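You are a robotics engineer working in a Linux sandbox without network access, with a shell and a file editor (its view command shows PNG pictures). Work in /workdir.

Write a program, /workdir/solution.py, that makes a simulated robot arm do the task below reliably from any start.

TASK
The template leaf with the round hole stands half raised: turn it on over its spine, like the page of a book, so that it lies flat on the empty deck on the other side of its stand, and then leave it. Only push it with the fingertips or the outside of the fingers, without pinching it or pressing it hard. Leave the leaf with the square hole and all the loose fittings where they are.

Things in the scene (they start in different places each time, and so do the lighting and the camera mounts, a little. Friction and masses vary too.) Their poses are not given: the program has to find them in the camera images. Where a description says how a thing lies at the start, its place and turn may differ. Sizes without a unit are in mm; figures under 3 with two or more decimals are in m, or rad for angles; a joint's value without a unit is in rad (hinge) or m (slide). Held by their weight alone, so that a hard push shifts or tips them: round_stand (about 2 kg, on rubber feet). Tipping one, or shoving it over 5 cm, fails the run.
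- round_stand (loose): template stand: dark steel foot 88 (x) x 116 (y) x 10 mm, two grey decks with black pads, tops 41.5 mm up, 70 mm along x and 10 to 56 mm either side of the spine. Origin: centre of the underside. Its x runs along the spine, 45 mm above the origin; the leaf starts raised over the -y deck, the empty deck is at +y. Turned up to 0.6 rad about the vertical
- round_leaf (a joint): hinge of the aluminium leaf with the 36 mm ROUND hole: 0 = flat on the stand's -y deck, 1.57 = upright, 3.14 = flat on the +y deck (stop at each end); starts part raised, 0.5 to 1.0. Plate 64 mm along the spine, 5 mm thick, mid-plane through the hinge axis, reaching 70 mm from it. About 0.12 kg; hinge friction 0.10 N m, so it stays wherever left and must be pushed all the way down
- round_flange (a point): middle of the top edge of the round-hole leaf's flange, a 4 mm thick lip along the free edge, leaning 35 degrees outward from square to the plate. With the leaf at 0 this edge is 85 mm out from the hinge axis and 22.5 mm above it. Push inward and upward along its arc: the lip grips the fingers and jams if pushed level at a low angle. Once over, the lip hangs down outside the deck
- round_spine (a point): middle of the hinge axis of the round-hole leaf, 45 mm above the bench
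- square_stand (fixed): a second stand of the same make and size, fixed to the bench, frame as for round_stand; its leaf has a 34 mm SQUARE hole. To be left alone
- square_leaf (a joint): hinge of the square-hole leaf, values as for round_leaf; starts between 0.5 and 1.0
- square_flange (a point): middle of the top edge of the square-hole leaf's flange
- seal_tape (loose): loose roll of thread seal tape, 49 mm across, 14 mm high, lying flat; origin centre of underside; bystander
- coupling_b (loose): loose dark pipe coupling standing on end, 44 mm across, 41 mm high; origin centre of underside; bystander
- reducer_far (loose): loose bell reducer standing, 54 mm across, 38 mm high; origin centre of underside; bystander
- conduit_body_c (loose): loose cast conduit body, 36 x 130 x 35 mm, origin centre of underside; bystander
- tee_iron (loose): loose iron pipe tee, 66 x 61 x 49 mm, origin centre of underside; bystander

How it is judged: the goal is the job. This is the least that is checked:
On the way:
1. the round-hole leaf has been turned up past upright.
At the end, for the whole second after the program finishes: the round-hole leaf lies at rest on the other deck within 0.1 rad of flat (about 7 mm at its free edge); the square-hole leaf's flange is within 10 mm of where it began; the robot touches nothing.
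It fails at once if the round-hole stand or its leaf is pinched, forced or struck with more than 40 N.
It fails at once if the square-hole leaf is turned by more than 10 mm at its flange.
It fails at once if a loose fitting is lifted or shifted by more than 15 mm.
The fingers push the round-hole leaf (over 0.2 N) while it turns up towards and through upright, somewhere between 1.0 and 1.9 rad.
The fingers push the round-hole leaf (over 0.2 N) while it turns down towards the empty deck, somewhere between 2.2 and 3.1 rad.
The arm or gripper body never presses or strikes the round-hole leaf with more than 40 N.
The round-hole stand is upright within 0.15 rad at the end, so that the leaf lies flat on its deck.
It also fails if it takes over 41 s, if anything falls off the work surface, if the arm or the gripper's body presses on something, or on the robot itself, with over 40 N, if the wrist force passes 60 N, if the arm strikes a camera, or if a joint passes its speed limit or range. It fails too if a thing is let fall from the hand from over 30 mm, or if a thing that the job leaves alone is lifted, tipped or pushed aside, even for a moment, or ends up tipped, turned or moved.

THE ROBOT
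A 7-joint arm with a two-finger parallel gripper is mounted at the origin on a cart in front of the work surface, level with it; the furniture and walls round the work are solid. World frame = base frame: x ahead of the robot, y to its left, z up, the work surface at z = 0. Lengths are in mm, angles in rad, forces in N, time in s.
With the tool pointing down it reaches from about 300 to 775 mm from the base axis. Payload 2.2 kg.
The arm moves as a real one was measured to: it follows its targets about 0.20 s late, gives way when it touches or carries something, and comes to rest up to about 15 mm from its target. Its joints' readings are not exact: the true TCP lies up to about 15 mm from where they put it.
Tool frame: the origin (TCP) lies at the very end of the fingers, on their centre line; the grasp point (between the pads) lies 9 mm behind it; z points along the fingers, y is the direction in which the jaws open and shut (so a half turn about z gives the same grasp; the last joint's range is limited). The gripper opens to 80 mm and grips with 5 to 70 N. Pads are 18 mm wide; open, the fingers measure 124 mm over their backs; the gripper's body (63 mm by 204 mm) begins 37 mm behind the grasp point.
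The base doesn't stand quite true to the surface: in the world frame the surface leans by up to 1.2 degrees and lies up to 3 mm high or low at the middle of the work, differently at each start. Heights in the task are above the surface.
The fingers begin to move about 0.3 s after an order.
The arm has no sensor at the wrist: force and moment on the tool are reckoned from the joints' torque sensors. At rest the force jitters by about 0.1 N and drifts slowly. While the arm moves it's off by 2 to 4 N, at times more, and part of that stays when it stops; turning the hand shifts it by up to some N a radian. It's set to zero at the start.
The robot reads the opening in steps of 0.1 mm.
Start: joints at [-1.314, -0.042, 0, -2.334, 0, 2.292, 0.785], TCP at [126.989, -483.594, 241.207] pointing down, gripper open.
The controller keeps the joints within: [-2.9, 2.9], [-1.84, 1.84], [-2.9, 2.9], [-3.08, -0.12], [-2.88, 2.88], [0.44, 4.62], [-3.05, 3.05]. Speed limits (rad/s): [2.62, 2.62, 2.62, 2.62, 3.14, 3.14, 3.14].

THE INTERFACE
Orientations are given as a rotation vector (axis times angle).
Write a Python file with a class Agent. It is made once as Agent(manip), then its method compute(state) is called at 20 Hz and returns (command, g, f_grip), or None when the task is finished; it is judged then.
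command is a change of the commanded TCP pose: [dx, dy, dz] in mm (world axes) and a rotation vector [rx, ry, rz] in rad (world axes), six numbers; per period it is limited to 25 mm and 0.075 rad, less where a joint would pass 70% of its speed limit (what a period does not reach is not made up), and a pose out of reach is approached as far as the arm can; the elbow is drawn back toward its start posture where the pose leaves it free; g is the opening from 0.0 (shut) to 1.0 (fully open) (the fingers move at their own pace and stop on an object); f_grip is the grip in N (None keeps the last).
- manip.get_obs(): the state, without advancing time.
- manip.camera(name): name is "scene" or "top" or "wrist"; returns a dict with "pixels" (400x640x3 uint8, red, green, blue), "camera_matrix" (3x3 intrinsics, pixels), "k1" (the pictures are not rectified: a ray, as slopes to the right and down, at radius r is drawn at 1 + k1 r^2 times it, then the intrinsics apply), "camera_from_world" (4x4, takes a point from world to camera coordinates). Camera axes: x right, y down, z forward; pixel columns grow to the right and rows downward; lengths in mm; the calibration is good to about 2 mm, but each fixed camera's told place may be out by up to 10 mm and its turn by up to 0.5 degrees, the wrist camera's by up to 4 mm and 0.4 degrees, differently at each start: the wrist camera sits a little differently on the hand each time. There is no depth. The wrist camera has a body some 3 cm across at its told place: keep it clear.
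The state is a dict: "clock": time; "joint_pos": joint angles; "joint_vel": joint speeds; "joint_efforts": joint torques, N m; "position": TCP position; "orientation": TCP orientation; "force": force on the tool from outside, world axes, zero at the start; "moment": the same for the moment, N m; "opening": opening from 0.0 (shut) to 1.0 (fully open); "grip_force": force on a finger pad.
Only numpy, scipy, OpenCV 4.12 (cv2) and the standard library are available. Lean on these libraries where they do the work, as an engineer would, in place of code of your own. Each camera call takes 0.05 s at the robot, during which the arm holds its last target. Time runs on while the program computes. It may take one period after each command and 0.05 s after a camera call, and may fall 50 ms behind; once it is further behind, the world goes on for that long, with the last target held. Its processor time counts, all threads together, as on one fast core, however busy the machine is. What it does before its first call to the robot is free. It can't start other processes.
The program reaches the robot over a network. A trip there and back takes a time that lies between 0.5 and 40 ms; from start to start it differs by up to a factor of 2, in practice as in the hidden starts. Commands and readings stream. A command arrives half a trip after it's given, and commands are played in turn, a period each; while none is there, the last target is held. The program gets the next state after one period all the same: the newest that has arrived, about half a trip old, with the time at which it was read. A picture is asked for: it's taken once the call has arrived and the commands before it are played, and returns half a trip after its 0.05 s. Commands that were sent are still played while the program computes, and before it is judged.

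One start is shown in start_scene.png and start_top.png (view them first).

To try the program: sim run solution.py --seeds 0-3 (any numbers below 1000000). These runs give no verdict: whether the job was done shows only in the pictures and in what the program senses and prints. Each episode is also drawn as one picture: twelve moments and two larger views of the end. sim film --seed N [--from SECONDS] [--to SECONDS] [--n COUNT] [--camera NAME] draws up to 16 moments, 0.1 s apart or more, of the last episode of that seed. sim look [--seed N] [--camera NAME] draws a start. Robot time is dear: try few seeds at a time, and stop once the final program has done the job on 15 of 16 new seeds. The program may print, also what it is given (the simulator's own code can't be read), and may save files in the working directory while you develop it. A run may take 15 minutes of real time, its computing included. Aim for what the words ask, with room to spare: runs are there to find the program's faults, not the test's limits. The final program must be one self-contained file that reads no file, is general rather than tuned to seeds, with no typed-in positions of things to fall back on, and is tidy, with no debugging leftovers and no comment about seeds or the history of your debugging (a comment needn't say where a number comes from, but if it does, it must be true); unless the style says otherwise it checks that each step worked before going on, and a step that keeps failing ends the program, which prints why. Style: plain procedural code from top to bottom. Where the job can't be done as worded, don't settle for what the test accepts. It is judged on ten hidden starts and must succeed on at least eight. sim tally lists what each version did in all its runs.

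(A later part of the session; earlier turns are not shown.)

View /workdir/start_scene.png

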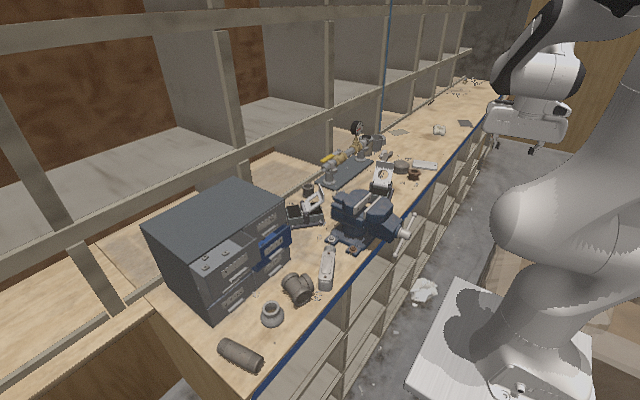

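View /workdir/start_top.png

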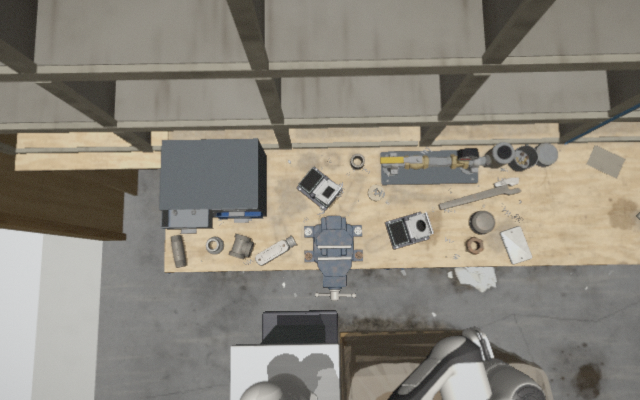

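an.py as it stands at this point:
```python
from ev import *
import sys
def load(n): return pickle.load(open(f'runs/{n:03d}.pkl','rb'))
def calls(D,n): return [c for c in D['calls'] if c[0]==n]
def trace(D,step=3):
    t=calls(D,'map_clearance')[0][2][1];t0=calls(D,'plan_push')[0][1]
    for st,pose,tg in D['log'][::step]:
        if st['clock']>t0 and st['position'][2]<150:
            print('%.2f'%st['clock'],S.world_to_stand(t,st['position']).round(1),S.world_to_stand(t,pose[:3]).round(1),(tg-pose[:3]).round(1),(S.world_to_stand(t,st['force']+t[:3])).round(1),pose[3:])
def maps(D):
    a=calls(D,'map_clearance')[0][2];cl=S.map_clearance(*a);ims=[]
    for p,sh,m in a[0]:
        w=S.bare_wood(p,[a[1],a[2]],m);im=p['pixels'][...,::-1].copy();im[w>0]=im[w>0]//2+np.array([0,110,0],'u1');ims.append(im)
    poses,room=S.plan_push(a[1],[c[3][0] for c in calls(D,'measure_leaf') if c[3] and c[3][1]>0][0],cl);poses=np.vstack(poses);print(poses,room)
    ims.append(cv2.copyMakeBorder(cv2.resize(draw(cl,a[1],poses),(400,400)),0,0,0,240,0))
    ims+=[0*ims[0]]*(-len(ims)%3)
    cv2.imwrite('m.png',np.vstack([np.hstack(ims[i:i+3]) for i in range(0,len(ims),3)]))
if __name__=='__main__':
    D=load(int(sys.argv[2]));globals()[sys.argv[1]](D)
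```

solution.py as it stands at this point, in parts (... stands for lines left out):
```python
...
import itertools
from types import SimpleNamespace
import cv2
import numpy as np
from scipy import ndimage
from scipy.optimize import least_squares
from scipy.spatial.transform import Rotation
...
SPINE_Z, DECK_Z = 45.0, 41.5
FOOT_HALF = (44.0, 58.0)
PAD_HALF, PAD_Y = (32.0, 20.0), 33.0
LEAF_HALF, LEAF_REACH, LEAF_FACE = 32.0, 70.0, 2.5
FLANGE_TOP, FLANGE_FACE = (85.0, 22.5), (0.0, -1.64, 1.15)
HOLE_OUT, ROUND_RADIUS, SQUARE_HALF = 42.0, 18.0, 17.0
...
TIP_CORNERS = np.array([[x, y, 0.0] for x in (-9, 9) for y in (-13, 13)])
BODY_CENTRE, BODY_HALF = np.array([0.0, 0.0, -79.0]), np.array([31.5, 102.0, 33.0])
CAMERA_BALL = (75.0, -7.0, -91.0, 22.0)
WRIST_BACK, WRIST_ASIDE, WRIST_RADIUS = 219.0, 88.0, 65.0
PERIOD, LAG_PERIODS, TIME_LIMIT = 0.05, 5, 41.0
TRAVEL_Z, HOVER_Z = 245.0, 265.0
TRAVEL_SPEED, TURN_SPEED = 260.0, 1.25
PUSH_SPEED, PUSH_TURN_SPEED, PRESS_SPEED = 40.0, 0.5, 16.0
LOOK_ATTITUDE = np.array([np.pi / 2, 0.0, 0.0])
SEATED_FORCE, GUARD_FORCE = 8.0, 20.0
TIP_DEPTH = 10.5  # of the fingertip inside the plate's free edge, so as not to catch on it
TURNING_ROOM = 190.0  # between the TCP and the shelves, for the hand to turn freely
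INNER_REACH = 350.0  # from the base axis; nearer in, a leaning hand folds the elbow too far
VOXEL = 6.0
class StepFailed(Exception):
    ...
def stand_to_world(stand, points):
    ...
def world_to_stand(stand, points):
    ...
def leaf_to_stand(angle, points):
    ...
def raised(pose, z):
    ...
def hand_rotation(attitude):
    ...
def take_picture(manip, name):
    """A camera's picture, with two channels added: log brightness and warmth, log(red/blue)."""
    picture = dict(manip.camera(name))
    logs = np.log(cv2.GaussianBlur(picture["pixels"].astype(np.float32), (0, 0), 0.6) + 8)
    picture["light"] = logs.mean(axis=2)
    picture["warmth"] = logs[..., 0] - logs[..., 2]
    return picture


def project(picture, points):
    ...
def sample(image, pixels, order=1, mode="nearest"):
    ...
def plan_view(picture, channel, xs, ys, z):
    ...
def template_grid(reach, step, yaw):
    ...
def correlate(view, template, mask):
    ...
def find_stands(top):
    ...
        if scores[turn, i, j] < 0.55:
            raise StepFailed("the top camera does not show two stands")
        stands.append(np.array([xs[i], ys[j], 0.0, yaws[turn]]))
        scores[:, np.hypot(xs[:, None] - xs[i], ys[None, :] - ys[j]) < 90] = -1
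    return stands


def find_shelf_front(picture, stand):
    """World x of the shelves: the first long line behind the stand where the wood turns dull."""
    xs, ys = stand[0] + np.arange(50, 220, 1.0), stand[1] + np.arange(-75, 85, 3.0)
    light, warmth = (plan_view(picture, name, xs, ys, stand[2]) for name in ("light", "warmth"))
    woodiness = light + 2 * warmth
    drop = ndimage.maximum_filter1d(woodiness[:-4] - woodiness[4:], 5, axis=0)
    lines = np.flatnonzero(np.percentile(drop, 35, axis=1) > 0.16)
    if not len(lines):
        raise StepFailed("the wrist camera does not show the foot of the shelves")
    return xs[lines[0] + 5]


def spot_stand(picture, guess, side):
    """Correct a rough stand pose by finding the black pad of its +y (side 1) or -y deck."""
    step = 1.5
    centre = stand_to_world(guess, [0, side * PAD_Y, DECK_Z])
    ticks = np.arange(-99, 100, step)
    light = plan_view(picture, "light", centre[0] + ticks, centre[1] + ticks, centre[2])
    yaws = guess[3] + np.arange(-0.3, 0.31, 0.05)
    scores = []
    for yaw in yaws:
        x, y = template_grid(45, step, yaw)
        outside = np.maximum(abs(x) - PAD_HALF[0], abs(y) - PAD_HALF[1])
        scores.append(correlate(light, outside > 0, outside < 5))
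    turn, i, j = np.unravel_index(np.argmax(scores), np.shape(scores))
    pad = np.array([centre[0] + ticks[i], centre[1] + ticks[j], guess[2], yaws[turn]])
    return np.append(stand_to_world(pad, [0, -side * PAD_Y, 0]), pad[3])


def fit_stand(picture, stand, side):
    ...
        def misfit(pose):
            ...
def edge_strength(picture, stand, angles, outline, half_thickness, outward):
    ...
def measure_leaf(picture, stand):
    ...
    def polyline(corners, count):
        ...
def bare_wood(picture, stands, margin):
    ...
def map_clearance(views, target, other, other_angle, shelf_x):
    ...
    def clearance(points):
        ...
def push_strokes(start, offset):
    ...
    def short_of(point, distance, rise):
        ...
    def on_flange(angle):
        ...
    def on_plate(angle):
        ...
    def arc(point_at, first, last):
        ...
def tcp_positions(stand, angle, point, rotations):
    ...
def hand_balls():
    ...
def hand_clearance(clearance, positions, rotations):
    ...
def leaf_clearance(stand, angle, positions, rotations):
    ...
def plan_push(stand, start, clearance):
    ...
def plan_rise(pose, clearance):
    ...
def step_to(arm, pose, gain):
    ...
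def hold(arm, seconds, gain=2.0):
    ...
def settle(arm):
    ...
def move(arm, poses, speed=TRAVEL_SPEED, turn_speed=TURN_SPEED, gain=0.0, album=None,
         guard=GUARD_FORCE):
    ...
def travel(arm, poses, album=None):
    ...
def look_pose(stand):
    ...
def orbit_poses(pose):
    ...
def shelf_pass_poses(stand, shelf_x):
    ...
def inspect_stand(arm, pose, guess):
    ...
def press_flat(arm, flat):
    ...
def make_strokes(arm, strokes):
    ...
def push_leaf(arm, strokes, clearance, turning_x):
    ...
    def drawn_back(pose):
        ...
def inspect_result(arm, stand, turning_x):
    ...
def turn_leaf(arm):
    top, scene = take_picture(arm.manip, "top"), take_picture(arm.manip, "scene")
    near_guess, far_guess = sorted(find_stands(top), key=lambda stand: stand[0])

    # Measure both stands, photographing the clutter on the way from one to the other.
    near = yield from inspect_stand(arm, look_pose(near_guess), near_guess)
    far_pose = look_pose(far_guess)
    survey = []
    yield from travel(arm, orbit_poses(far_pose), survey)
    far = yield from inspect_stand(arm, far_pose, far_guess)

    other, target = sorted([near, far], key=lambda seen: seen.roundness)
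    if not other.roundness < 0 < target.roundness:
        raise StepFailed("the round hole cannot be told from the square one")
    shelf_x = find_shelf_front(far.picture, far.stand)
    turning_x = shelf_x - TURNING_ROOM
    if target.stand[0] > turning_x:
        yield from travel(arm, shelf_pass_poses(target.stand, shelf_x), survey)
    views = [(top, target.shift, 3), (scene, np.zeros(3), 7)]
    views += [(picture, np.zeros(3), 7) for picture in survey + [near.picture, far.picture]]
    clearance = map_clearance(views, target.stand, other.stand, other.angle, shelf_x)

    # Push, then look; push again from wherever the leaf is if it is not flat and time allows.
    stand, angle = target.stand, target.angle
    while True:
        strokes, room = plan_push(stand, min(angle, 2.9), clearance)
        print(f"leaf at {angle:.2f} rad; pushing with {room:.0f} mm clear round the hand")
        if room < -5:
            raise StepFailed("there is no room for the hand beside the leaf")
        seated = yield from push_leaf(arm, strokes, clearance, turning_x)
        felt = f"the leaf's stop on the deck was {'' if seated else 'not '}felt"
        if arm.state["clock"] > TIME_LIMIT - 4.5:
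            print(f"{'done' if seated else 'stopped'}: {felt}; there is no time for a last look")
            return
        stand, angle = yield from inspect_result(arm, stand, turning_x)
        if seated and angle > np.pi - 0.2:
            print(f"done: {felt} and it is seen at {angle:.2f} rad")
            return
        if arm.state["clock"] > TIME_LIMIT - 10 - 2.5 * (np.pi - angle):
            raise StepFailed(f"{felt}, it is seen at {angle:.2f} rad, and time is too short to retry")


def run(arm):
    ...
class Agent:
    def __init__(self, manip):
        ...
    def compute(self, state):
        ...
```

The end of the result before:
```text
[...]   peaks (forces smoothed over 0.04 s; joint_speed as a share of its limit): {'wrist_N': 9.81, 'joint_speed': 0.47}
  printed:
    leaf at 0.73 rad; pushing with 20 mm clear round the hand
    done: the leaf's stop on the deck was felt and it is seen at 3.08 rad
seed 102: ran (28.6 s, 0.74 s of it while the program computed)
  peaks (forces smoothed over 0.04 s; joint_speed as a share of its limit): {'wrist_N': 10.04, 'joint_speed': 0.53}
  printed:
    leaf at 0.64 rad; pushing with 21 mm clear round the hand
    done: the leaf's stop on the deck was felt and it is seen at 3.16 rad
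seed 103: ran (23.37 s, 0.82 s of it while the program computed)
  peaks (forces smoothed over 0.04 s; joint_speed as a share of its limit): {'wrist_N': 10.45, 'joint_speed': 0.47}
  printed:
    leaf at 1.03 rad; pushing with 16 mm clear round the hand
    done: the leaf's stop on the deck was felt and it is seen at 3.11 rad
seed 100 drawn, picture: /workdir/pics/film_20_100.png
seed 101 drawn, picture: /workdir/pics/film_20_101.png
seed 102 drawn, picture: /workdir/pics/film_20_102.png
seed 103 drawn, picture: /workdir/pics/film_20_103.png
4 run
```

```bash
cd /workdir; sim run solution.py --seeds 104-107; sim run solution.py --seeds 108-111
```

View /workdir/pics/film_20_101.png

```text
seed 104: ran (22.84 s, 0.8 s of it while the program computed)
  peaks (forces smoothed over 0.04 s; joint_speed as a share of its limit): {'wrist_N': 9.87, 'joint_speed': 0.49}
  printed:
    leaf at 0.92 rad; pushing with 19 mm clear round the hand
    done: the leaf's stop on the deck was felt and it is seen at 3.04 rad
seed 105: ran (26.69 s, 0.86 s of it while the program computed)
  peaks (forces smoothed over 0.04 s; joint_speed as a share of its limit): {'wrist_N': 9.87, 'joint_speed': 0.5}
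  printed:
    leaf at 0.58 rad; pushing with 22 mm clear round the hand
    done: the leaf's stop on the deck was felt and it is seen at 3.10 rad
seed 106: ran (28.03 s, 0.78 s of it while the program computed)
  peaks (forces smoothed over 0.04 s; joint_speed as a share of its limit): {'wrist_N': 10.59, 'joint_speed': 0.5}
  printed:
    leaf at 0.88 rad; pushing with 16 mm clear round the hand
    done: the leaf's stop on the deck was felt and it is seen at 3.05 rad
seed 107: ran (23.25 s, 0.79 s of it while the program computed)
  peaks (forces smoothed over 0.04 s; joint_speed as a share of its limit): {'wrist_N': 10.8, 'joint_speed': 0.54}
  printed:
    leaf at 1.01 rad; pushing with 20 mm clear round the hand
    done: the leaf's stop on the deck was felt and it is seen at 3.07 rad
seed 104 drawn, picture: /workdir/pics/film_24_104.png
seed 105 drawn, picture: /workdir/pics/film_24_105.png
seed 106 drawn, picture: /workdir/pics/film_24_106.png
seed 107 drawn, picture: /workdir/pics/film_24_107.png
4 run
seed 108: ran (30.93 s, 0.77 s of it while the program computed)
  peaks (forces smoothed over 0.04 s; joint_speed as a share of its limit): {'wrist_N': 10.16, 'joint_speed': 0.51}
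  printed:
    leaf at 0.59 rad; pushing with 20 mm clear round the hand
    done: the leaf's stop on the deck was felt and it is seen at 3.10 rad
seed 109: ran (28.16 s, 0.78 s of it while the program computed)
  peaks (forces smoothed over 0.04 s; joint_speed as a share of its limit): {'wrist_N': 9.23, 'joint_speed': 0.52}
  printed:
    leaf at 0.86 rad; pushing with 21 mm clear round the hand
    done: the leaf's stop on the deck was felt and it is seen at 3.19 rad
seed 110: ran (25.68 s, 0.72 s of it while the program computed)
  peaks (forces smoothed over 0.04 s; joint_speed as a share of its limit): {'wrist_N': 9.7, 'joint_speed': 0.51}
  printed:
    leaf at 0.91 rad; pushing with 21 mm clear round the hand
    done: the leaf's stop on the deck was felt and it is seen at 3.08 rad
seed 111: ran (8.56 s, 0.21 s of it while the program computed)
  peaks (forces smoothed over 0.04 s; joint_speed as a share of its limit): {'wrist_N': 1.57, 'joint_speed': 0.51}
  printed:
    stopped: the wrist camera does not show the foot of the shelves
seed 108 drawn, picture: /workdir/pics/film_28_108.png
seed 109 drawn, picture: /workdir/pics/film_28_109.png
seed 110 drawn, picture: /workdir/pics/film_28_110.png
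seed 111 drawn, picture: /workdir/pics/film_28_111.png
4 run
```

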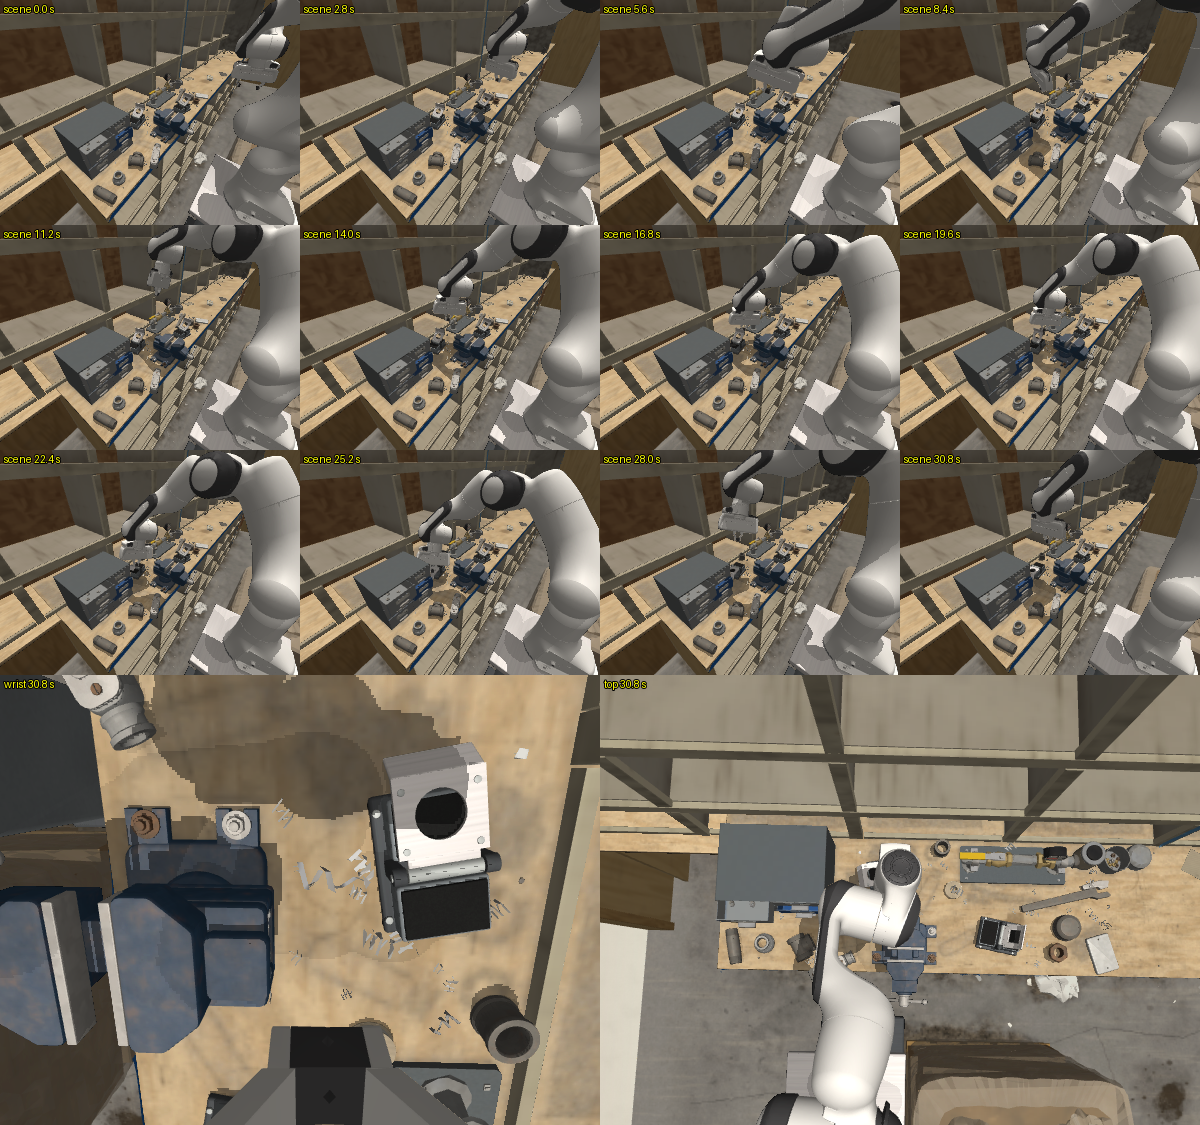

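```bash
cd /workdir; cat solution.py hook.py > dev.py; sim run dev.py --seeds 111 | grep -v drawn
```

View /workdir/pics/film_28_111.png

```text
seed 111: ran (8.56 s, 0.21 s of it while the program computed)
  peaks (forces smoothed over 0.04 s; joint_speed as a share of its limit): {'wrist_N': 1.57, 'joint_speed': 0.51}
  printed:
    stopped: the wrist camera does not show the foot of the shelves
    dump 12
    fit_stand 3.4 [ 451.18 -420.61    4.99    0.17]
    measure_leaf 3.4 [0.85 0.63]
    fit_stand 7.2 [ 603.65 -135.93    0.68    0.64]
    measure_leaf 7.2 [ 0.91 -0.44]
1 run
```

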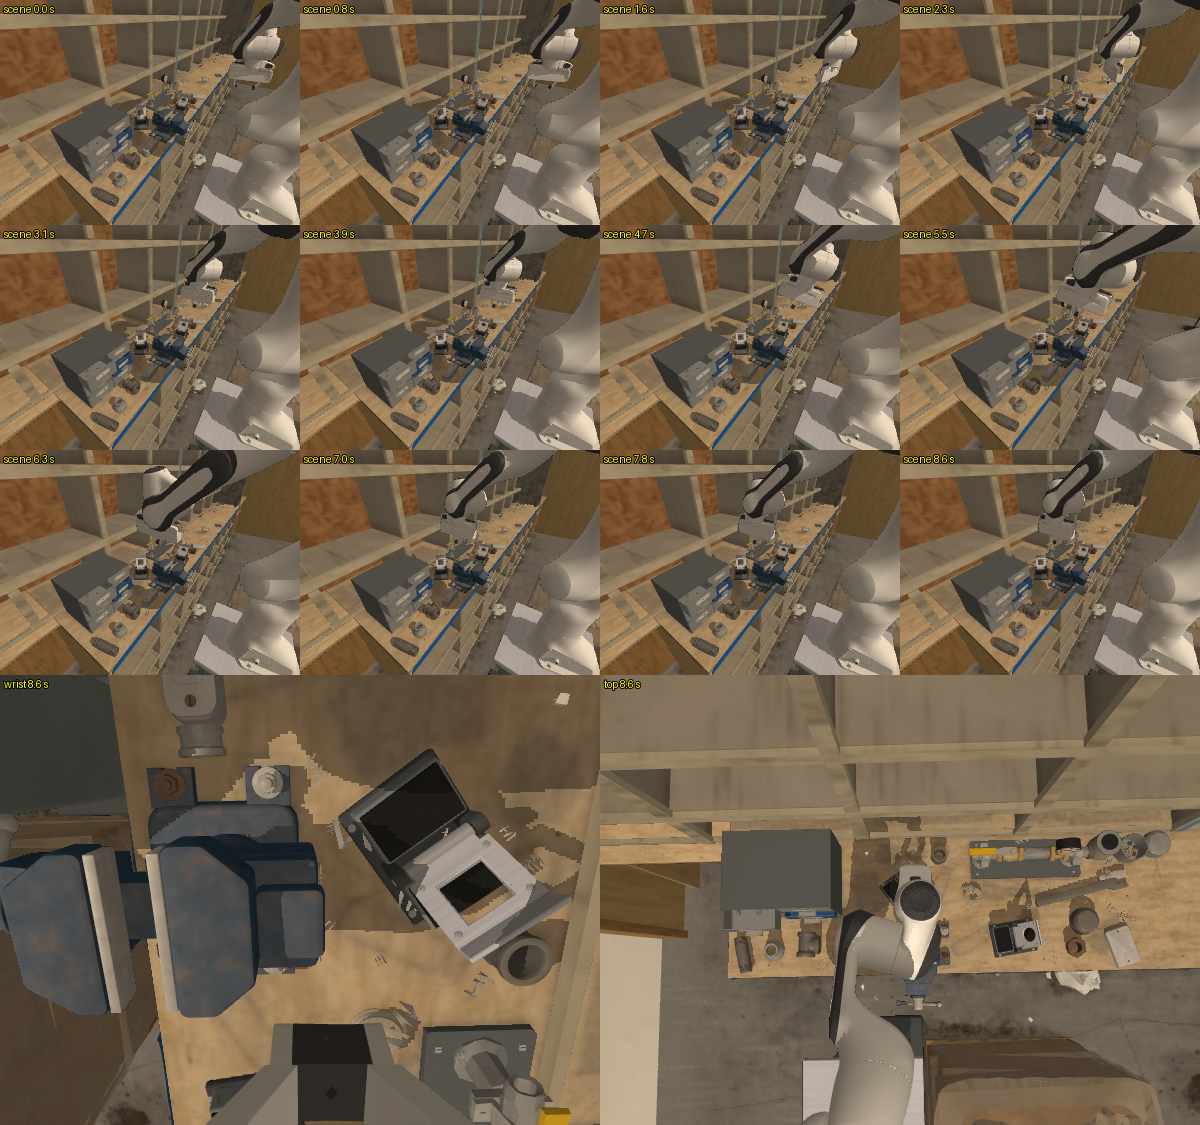

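```bash
cd /workdir; cat > t16.py <<'E'
from an import *
import os
from scipy import ndimage
ims=[]
for n in range(4,len(os.listdir('runs'))):
    D=load(n);fs=calls(D,'fit_stand')[1];far=fs[3];W=[p for s,p in D['pics'][2:] if s['clock']<fs[1]+.01]
    w=calls(D,'find_shelf_front');w=w[0][3] if w else 742
    o=[]
    for p in W[-3:]:
        xs=far[0]+np.arange(50,220.);ys=far[1]+np.arange(-75,85,3.)
        lg=np.log(cv2.GaussianBlur(p['pixels'].astype('f4'),(0,0),.8)+8);p['rg']=lg[...,0]-lg[...,1]
        L,Wm,G=[S.plan_view(p,c,xs,ys,far[2]) for c in('light','warmth','rg')];i=int(w-xs[0]-5)
        d=lambda A:A[:-4]-A[4:]
        f=lambda A:np.percentile(ndimage.maximum_filter1d(A,5,axis=0),35,axis=1)
        o.append(' '.join('%.2f/%.2f'%(q[max(0,i-5):i+8].max(),q[:max(1,i-9)].max()) for q in (f(abs(d(L))+2*d(Wm)),f(abs(d(L))+2*d(Wm)+4*d(G)),f(4*d(G)))))
    print(n,' | '.join(o))
cv2.imwrite('m.png',np.hstack([p['pixels'][...,::-1] for p in W[-3:]]))
E
python3 t16.py
```

View /workdir/m.png

```text
4 0.54/0.10 0.69/0.09 0.14/0.02 | 0.65/0.13 0.82/0.20 0.17/0.04 | 0.88/0.13 1.12/0.22 0.21/0.09
5 0.38/0.04 0.53/0.04 0.14/0.01 | 0.44/0.05 0.60/0.07 0.14/0.02 | 0.56/0.06 0.67/0.09 0.12/0.03
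6 0.21/0.12 0.37/0.12 0.16/0.02 | 0.23/0.09 0.41/0.13 0.18/0.02 | 0.33/0.06 0.55/0.10 0.22/0.04
7 0.68/0.06 0.82/0.08 0.15/0.03 | 0.75/0.07 0.86/0.09 0.14/0.03 | 0.97/0.16 1.10/0.24 0.14/0.09
8 0.58/0.02 0.70/0.03 0.13/0.01 | 0.54/0.04 0.67/0.02 0.14/0.01 | 0.72/0.04 0.77/0.05 0.07/0.02
9 0.63/0.06 0.78/0.08 0.16/0.00 | 0.02/0.03 0.03/0.04 0.01/0.01 | 1.01/0.06 1.26/0.07 0.25/0.01
10 0.59/0.04 0.74/0.05 0.15/0.02 | 0.63/0.04 0.75/0.07 0.11/0.02 | 0.79/0.08 0.83/0.14 0.06/0.05
11 0.52/0.05 0.67/0.05 0.14/0.01 | 0.60/0.05 0.75/0.08 0.16/0.01 | 0.77/0.06 0.93/0.07 0.15/0.02
12 0.21/0.06 0.35/0.09 0.10/0.01 | 0.26/0.07 0.42/0.09 0.15/0.02 | 0.28/0.07 0.50/0.10 0.18/0.03
```

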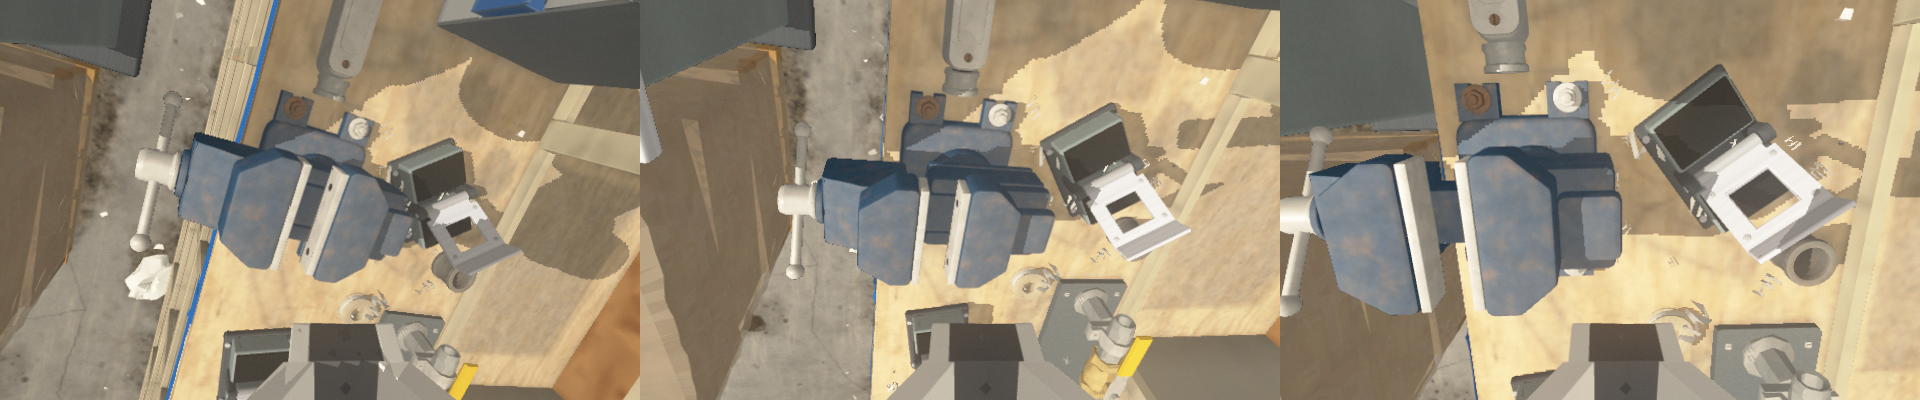

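```bash
cd /workdir; python3 - <<'E'
s=open('solution.py').read()
def rep(a,b):
    global s
    assert a in s,a
    s=s.replace(a,b)
a=s.index('def find_shelf_front');b=s.index('def spot_stand')
s=s[:a]+'''def find_shelf_front(pictures, stand):
    """World x of the shelves: the first long edge behind the stand past which the wood is duller."""
    xs, ys = stand[0] + np.arange(50, 220, 1.0), stand[1] + np.arange(-75, 85, 3.0)
    for picture in pictures:
        views = (plan_view(picture, name, xs, ys, stand[2]) for name in ("light", "warmth", "redness"))
        light, warmth, redness = (view[:-4] - view[4:] for view in views)
        edge = ndimage.maximum_filter1d(abs(light) + 2 * warmth + 4 * redness, 5, axis=0)
        line = np.percentile(edge, 35, axis=1)
        if line.max() > 0.25:
            return xs[np.argmax(line > max(0.22, 0.4 * line.max())) + 5]
    raise StepFailed("the wrist camera does not show the foot of the shelves")


'''+s[b:]
rep('''with two channels added: log brightness and warmth, log(red/blue).''','''with log brightness, warmth (log red/blue) and redness (log red/green).''')
rep('''logs[..., 2]
''','''logs[..., 2]
    picture["redness"] = logs[..., 0] - logs[..., 1]
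''')
rep('find_shelf_front(far.picture, far.stand)','find_shelf_front([far.picture, *survey[-2:]], far.stand)')
open('solution.py','w').write(s)
E
python3 -c "
from an import *
for n in range(1,13):
    D=load(n);fs=calls(D,'fit_stand')[1];W=[pic(p) for s,p in D['pics'][2:] if s['clock']<fs[1]+.01];w=calls(D,'find_shelf_front')
    print(w and w[0][3],S.find_shelf_front(W[-1:],fs[3]))"; sim run solution.py --seeds 111; sim run solution.py --seeds 200-203
```

```text
739.6815200616907 740.6815200616907
736.9392623851868 737.9392623851868
736.9392623851868 737.9392623851868
738.4204711161278 740.4204711161278
736.9392623851868 737.9392623851868
744.0878581944971 743.0878581944971
740.8486380437406 741.8486380437406
742.3121534579938 743.3121534579938
742.9567302175037 744.9567302175037
742.0538432632275 743.0538432632275
743.5372563788203 744.5372563788203
[] 742.6547748914547
seed 111: ran (25.92 s, 0.76 s of it while the program computed)
  peaks (forces smoothed over 0.04 s; joint_speed as a share of its limit): {'wrist_N': 11.84, 'joint_speed': 0.51}
  printed:
    leaf at 0.85 rad; pushing with 22 mm clear round the hand
    done: the leaf's stop on the deck was felt and it is seen at 3.07 rad
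seed 111 drawn, picture: /workdir/pics/film_30_111.png
1 run
seed 200: ran (26.2 s, 0.88 s of it while the program computed)
  peaks (forces smoothed over 0.04 s; joint_speed as a share of its limit): {'wrist_N': 15.75, 'joint_speed': 0.49}
  printed:
    leaf at 0.68 rad; pushing with 17 mm clear round the hand
    done: the leaf's stop on the deck was felt and it is seen at 3.08 rad
seed 201: ran (26.2 s, 0.86 s of it while the program computed)
  peaks (forces smoothed over 0.04 s; joint_speed as a share of its limit): {'wrist_N': 10.47, 'joint_speed': 0.55}
  printed:
    leaf at 0.62 rad; pushing with 20 mm clear round the hand
    done: the leaf's stop on the deck was felt and it is seen at 3.05 rad
seed 202: ran (26.13 s, 0.82 s of it while the program computed)
  peaks (forces smoothed over 0.04 s; joint_speed as a share of its limit): {'wrist_N': 9.56, 'joint_speed': 0.52}
  printed:
    leaf at 0.62 rad; pushing with 22 mm clear round the hand
    done: the leaf's stop on the deck was felt and it is seen at 3.16 rad
seed 203: ran (26.41 s, 0.88 s of it while the program computed)
  peaks (forces smoothed over 0.04 s; joint_speed as a share of its limit): {'wrist_N': 10.14, 'joint_speed': 0.45}
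  printed:
    leaf at 0.59 rad; pushing with 19 mm clear round the hand
    done: the leaf's stop on the deck was felt and it is seen at 3.16 rad
seed 200 drawn, picture: /workdir/pics/film_34_200.png
seed 201 drawn, picture: /workdir/pics/film_34_201.png
seed 202 drawn, picture: /workdir/pics/film_34_202.png
seed 203 drawn, picture: /workdir/pics/film_34_203.png
4 run
```

```bash
cd /workdir; for r in 204-207 208-211 212-215; do sim run solution.py --seeds $r | grep -v drawn; done; sim film --seed 200 --from 12 --to 21 --n 16 --camera wrist
```

```text
seed 204: ran (25.84 s, 0.88 s of it while the program computed)
  peaks (forces smoothed over 0.04 s; joint_speed as a share of its limit): {'wrist_N': 9.75, 'joint_speed': 0.54}
  printed:
    leaf at 0.64 rad; pushing with 22 mm clear round the hand
    done: the leaf's stop on the deck was felt and it is seen at 3.11 rad
seed 205: ran (30.49 s, 0.71 s of it while the program computed)
  peaks (forces smoothed over 0.04 s; joint_speed as a share of its limit): {'wrist_N': 8.8, 'joint_speed': 0.5}
  printed:
    leaf at 0.59 rad; pushing with 16 mm clear round the hand
    done: the leaf's stop on the deck was felt and it is seen at 3.11 rad
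seed 206: ran (26.78 s, 0.8 s of it while the program computed)
  peaks (forces smoothed over 0.04 s; joint_speed as a share of its limit): {'wrist_N': 9.91, 'joint_speed': 0.44}
  printed:
    leaf at 0.83 rad; pushing with 22 mm clear round the hand
    done: the leaf's stop on the deck was felt and it is seen at 3.17 rad
seed 207: ran (30.68 s, 0.67 s of it while the program computed)
  peaks (forces smoothed over 0.04 s; joint_speed as a share of its limit): {'wrist_N': 9.65, 'joint_speed': 0.51}
  printed:
    leaf at 0.59 rad; pushing with 21 mm clear round the hand
    done: the leaf's stop on the deck was felt and it is seen at 3.07 rad
4 run
seed 208: ran (31.57 s, 0.81 s of it while the program computed)
  peaks (forces smoothed over 0.04 s; joint_speed as a share of its limit): {'wrist_N': 10.46, 'joint_speed': 0.55}
  printed:
    leaf at 0.61 rad; pushing with 10 mm clear round the hand
    done: the leaf's stop on the deck was felt and it is seen at 3.07 rad
seed 209: ran (26.31 s, 0.99 s of it while the program computed)
  peaks (forces smoothed over 0.04 s; joint_speed as a share of its limit): {'wrist_N': 10.76, 'joint_speed': 0.51}
  printed:
    leaf at 0.70 rad; pushing with 19 mm clear round the hand
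    done: the leaf's stop on the deck was felt and it is seen at 3.05 rad
seed 210: ran (29.05 s, 0.78 s of it while the program computed)
  peaks (forces smoothed over 0.04 s; joint_speed as a share of its limit): {'wrist_N': 10.64, 'joint_speed': 0.51}
  printed:
    leaf at 0.74 rad; pushing with 19 mm clear round the hand
    done: the leaf's stop on the deck was felt and it is seen at 3.19 rad
seed 211: ran (30.32 s, 0.77 s of it while the program computed)
  peaks (forces smoothed over 0.04 s; joint_speed as a share of its limit): {'wrist_N': 10.81, 'joint_speed': 0.53}
  printed:
    leaf at 0.76 rad; pushing with 20 mm clear round the hand
    done: the leaf's stop on the deck was felt and it is seen at 3.11 rad
4 run
seed 212: ran (29.21 s, 0.82 s of it while the program computed)
  peaks (forces smoothed over 0.04 s; joint_speed as a share of its limit): {'wrist_N': 11.65, 'joint_speed': 0.49}
  printed:
    leaf at 0.76 rad; pushing with 13 mm clear round the hand
    done: the leaf's stop on the deck was felt and it is seen at 3.16 rad
seed 213: ran (27.15 s, 0.66 s of it while the program computed)
  peaks (forces smoothed over 0.04 s; joint_speed as a share of its limit): {'wrist_N': 10.14, 'joint_speed': 0.53}
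  printed:
    leaf at 0.98 rad; pushing with 22 mm clear round the hand
    done: the leaf's stop on the deck was felt and it is seen at 3.08 rad
seed 214: ran (26.67 s, 0.84 s of it while the program computed)
  peaks (forces smoothed over 0.04 s; joint_speed as a share of its limit): {'wrist_N': 10.0, 'joint_speed': 0.54}
  printed:
    leaf at 0.73 rad; pushing with 22 mm clear round the hand
    done: the leaf's stop on the deck was felt and it is seen at 3.14 rad
seed 215: ran (27.66 s, 0.74 s of it while the program computed)
  peaks (forces smoothed over 0.04 s; joint_speed as a share of its limit): {'wrist_N': 9.83, 'joint_speed': 0.49}
  printed:
    leaf at 0.89 rad; pushing with 16 mm clear round the hand
    done: the leaf's stop on the deck was felt and it is seen at 3.05 rad
4 run
picture: /workdir/pics/part_3_200.png
```

```bash
cd /workdir; python3 -c "
import cv2,glob,numpy as np
f=[glob.glob(f'pics/film_*_{s}.png')[0] for s in range(200,216)]
I=[cv2.imread(x) for x in f]
w=[cv2.resize(i[675:,:600],(480,360)) for i in I];t=[cv2.resize(i[810:1010,800:1080],(480,343),interpolation=cv2.INTER_CUBIC) for i in I]
for n,c in (('m',w),('m2',t)): cv2.imwrite(n+'.png',np.vstack([np.hstack(c[i:i+4]) for i in range(0,16,4)]))"; sim tally
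```

View /workdir/m.png

View /workdir/m2.png

View /workdir/pics/part_3_200.png

```text
version 1, p0.py: 1 runs, on seeds 0; peak wrist force 0 N, highest fall 0 mm, largest shift of a thing to be left alone 0 mm
version 2, p1.py: 1 runs, on seeds 0; peak wrist force 1 N, highest fall 0 mm, largest shift of a thing to be left alone 0 mm
version 3, p2b.py: 1 runs, on seeds 3; peak wrist force 2 N, highest fall 0 mm, largest shift of a thing to be left alone 0 mm
version 4, dev.py: 2 runs, on seeds 0-1; peak wrist force 9 N, highest fall 0 mm, largest shift of a thing to be left alone 0 mm
version 5, dev.py: 1 runs, on seeds 1; peak wrist force 23 N, highest fall 0 mm, largest shift of a thing to be left alone 0 mm
version 6, dev.py: 2 runs, on seeds 1,6; peak wrist force 18 N, highest fall 0 mm, largest shift of a thing to be left alone 0 mm
version 7, dev.py: 4 runs, on seeds 1,5,16,20; peak wrist force 11 N, highest fall 0 mm, largest shift of a thing to be left alone 0 mm
version 8, dev.py: 4 runs, on seeds 4,9,16,37; peak wrist force 11 N, highest fall 0 mm, largest shift of a thing to be left alone 0 mm
version 9, solution.py: 12 runs, on seeds 100-111; peak wrist force 11 N, highest fall 0 mm, largest shift of a thing to be left alone 0 mm
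version 10, dev.py: 1 runs, on seeds 111; peak wrist force 2 N, highest fall 0 mm, largest shift of a thing to be left alone 0 mm
version 11, solution.py as it stands: 17 runs, on seeds 111,200-215; peak wrist force 16 N, highest fall 0 mm, largest shift of a thing to be left alone 0 mm
```

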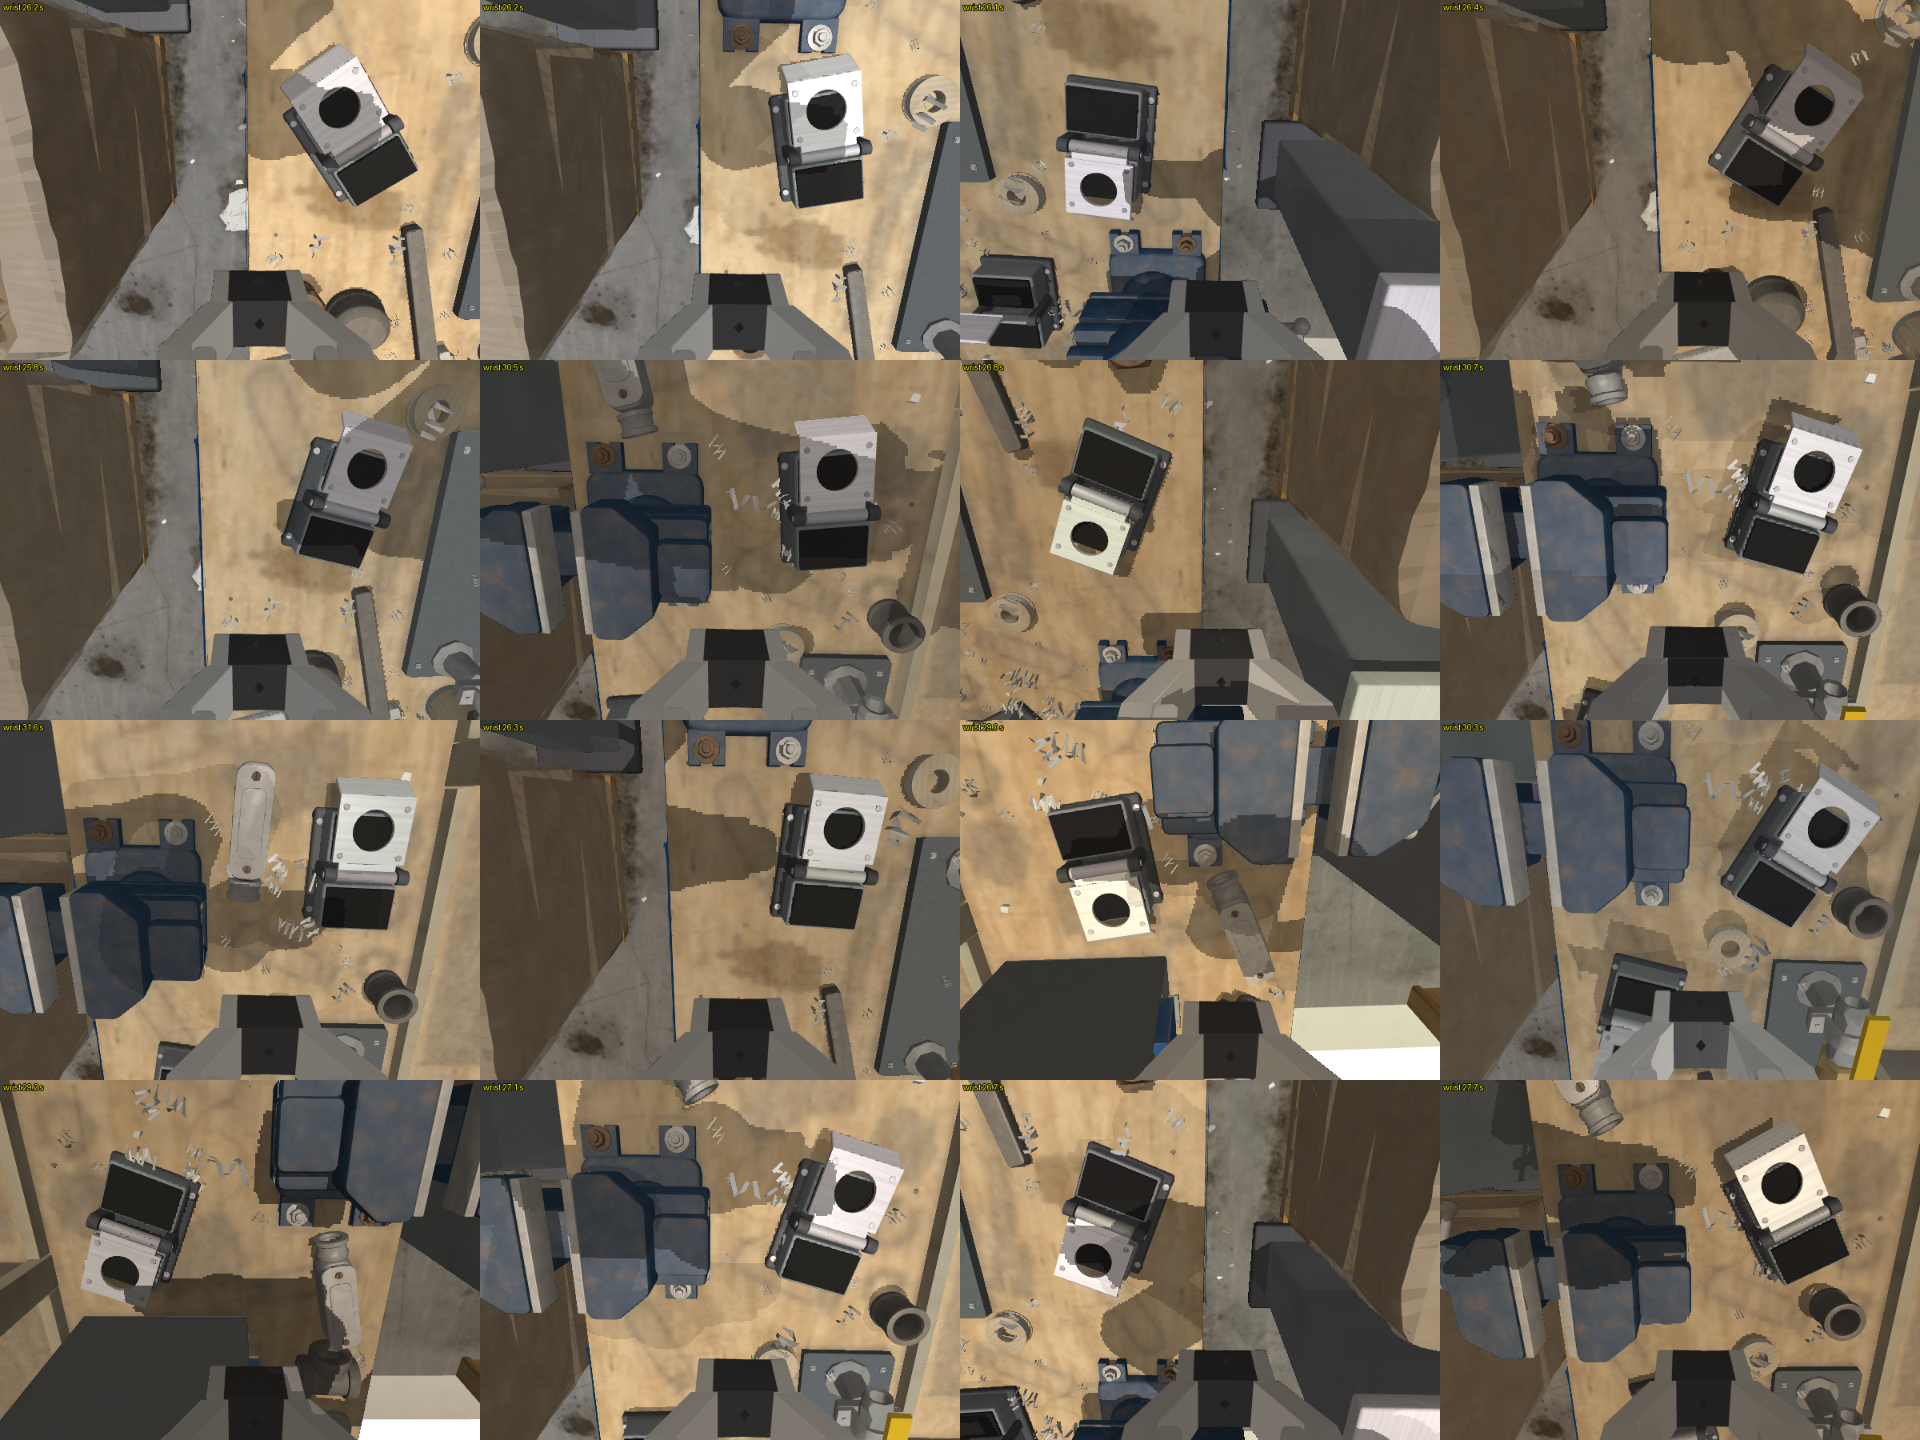

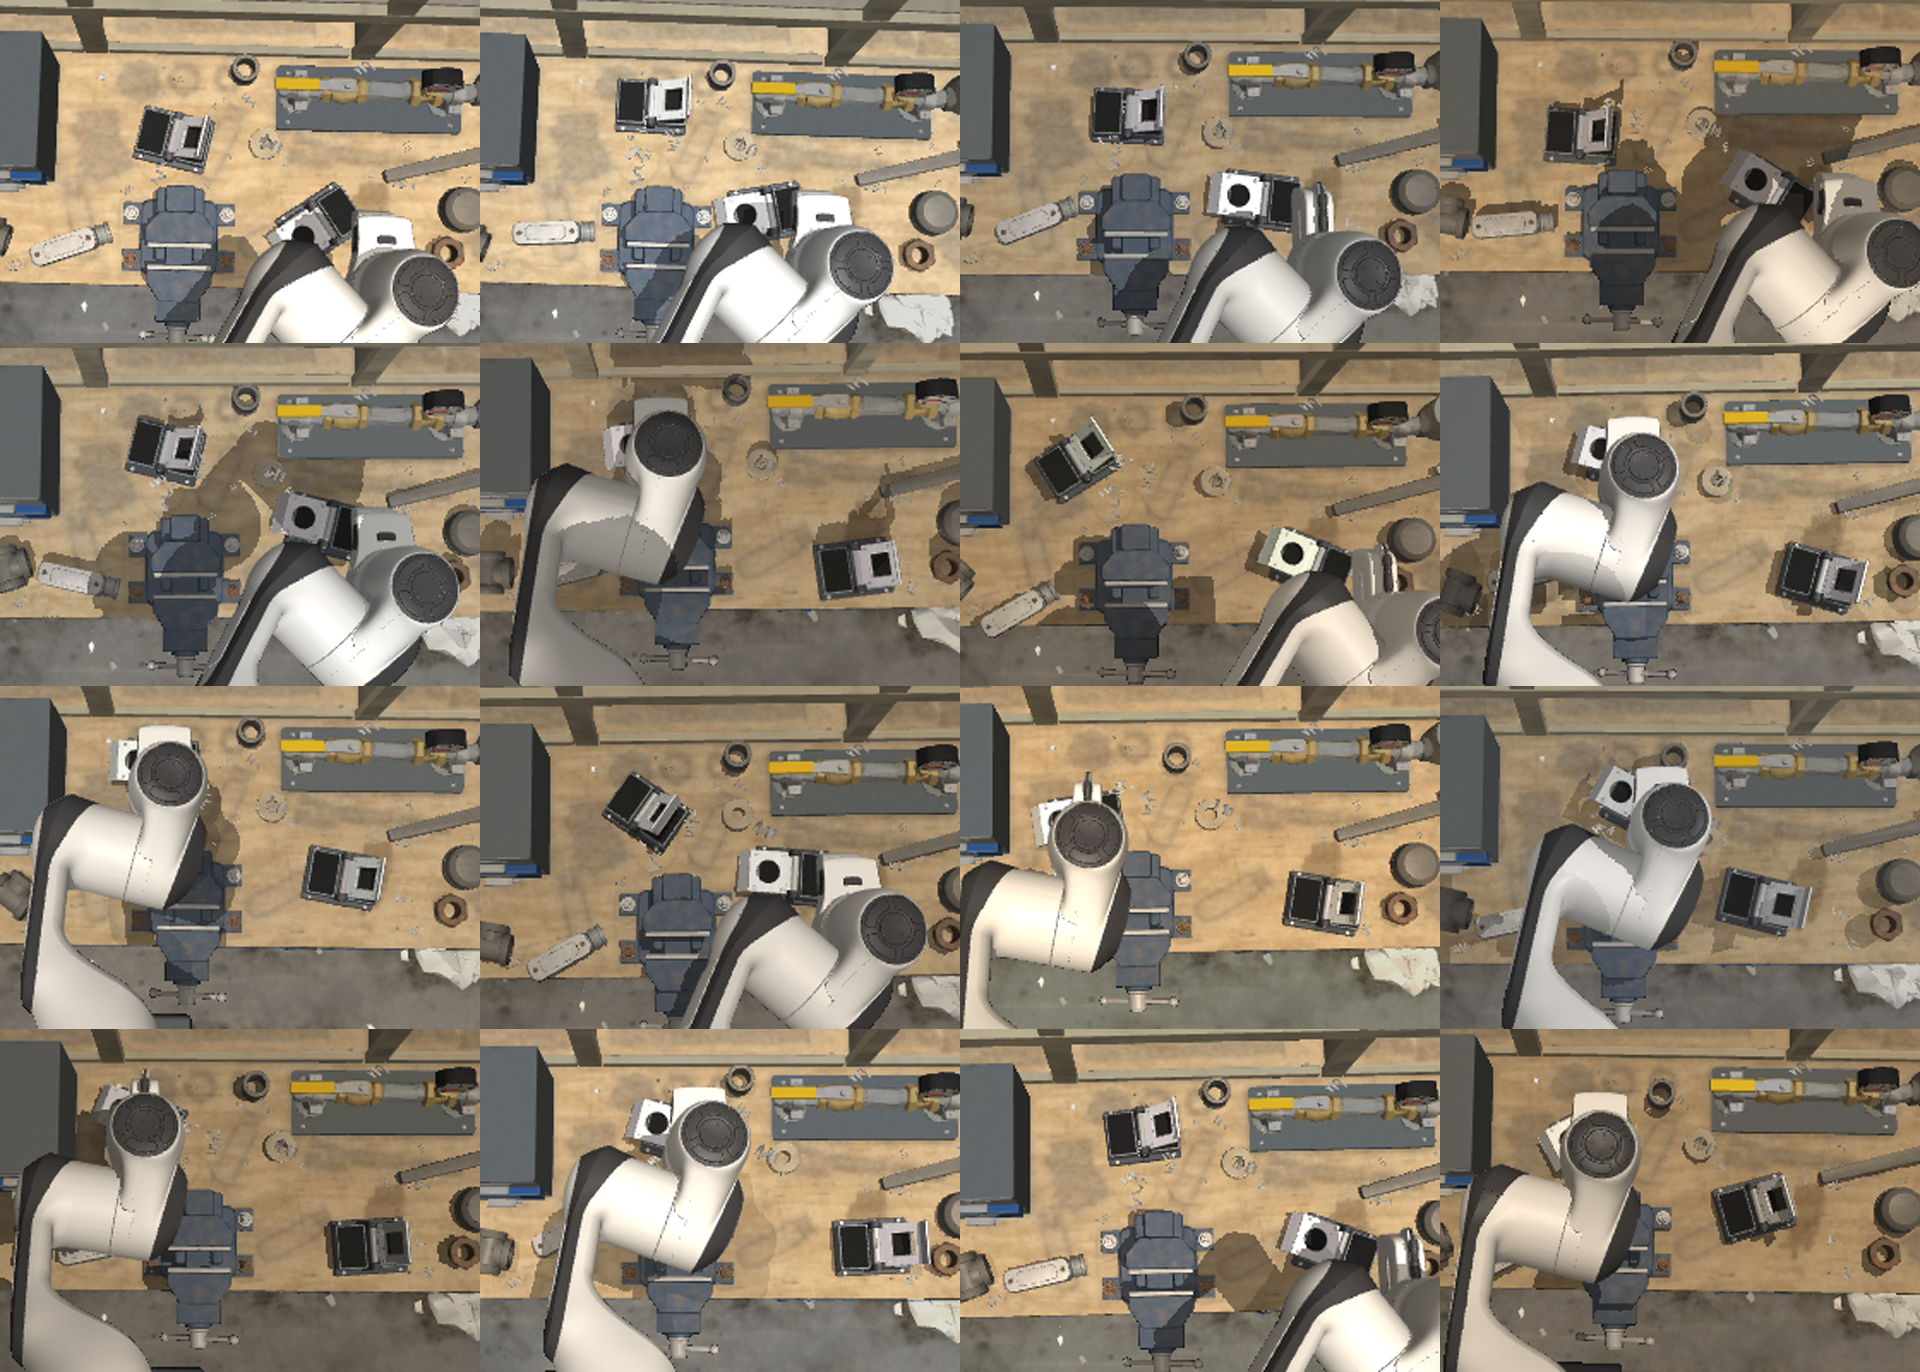

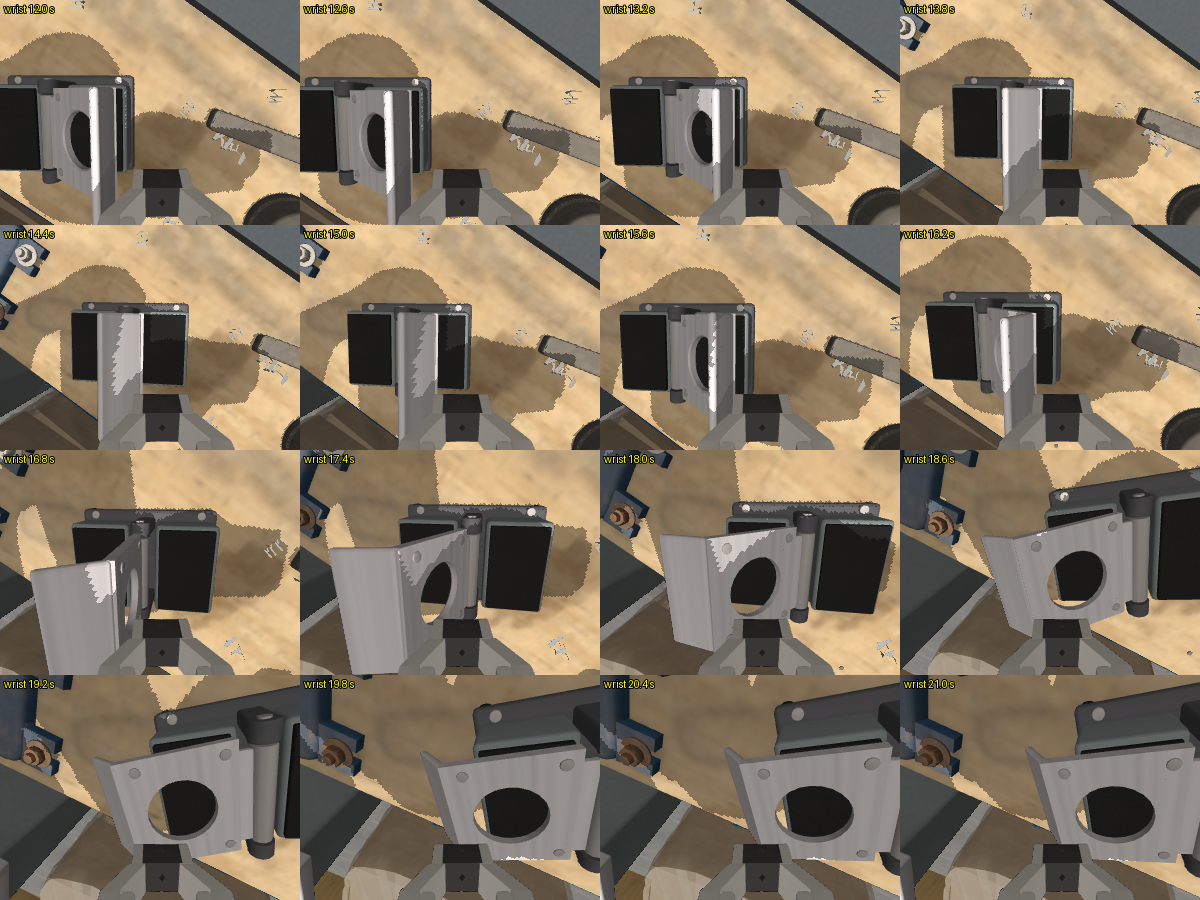

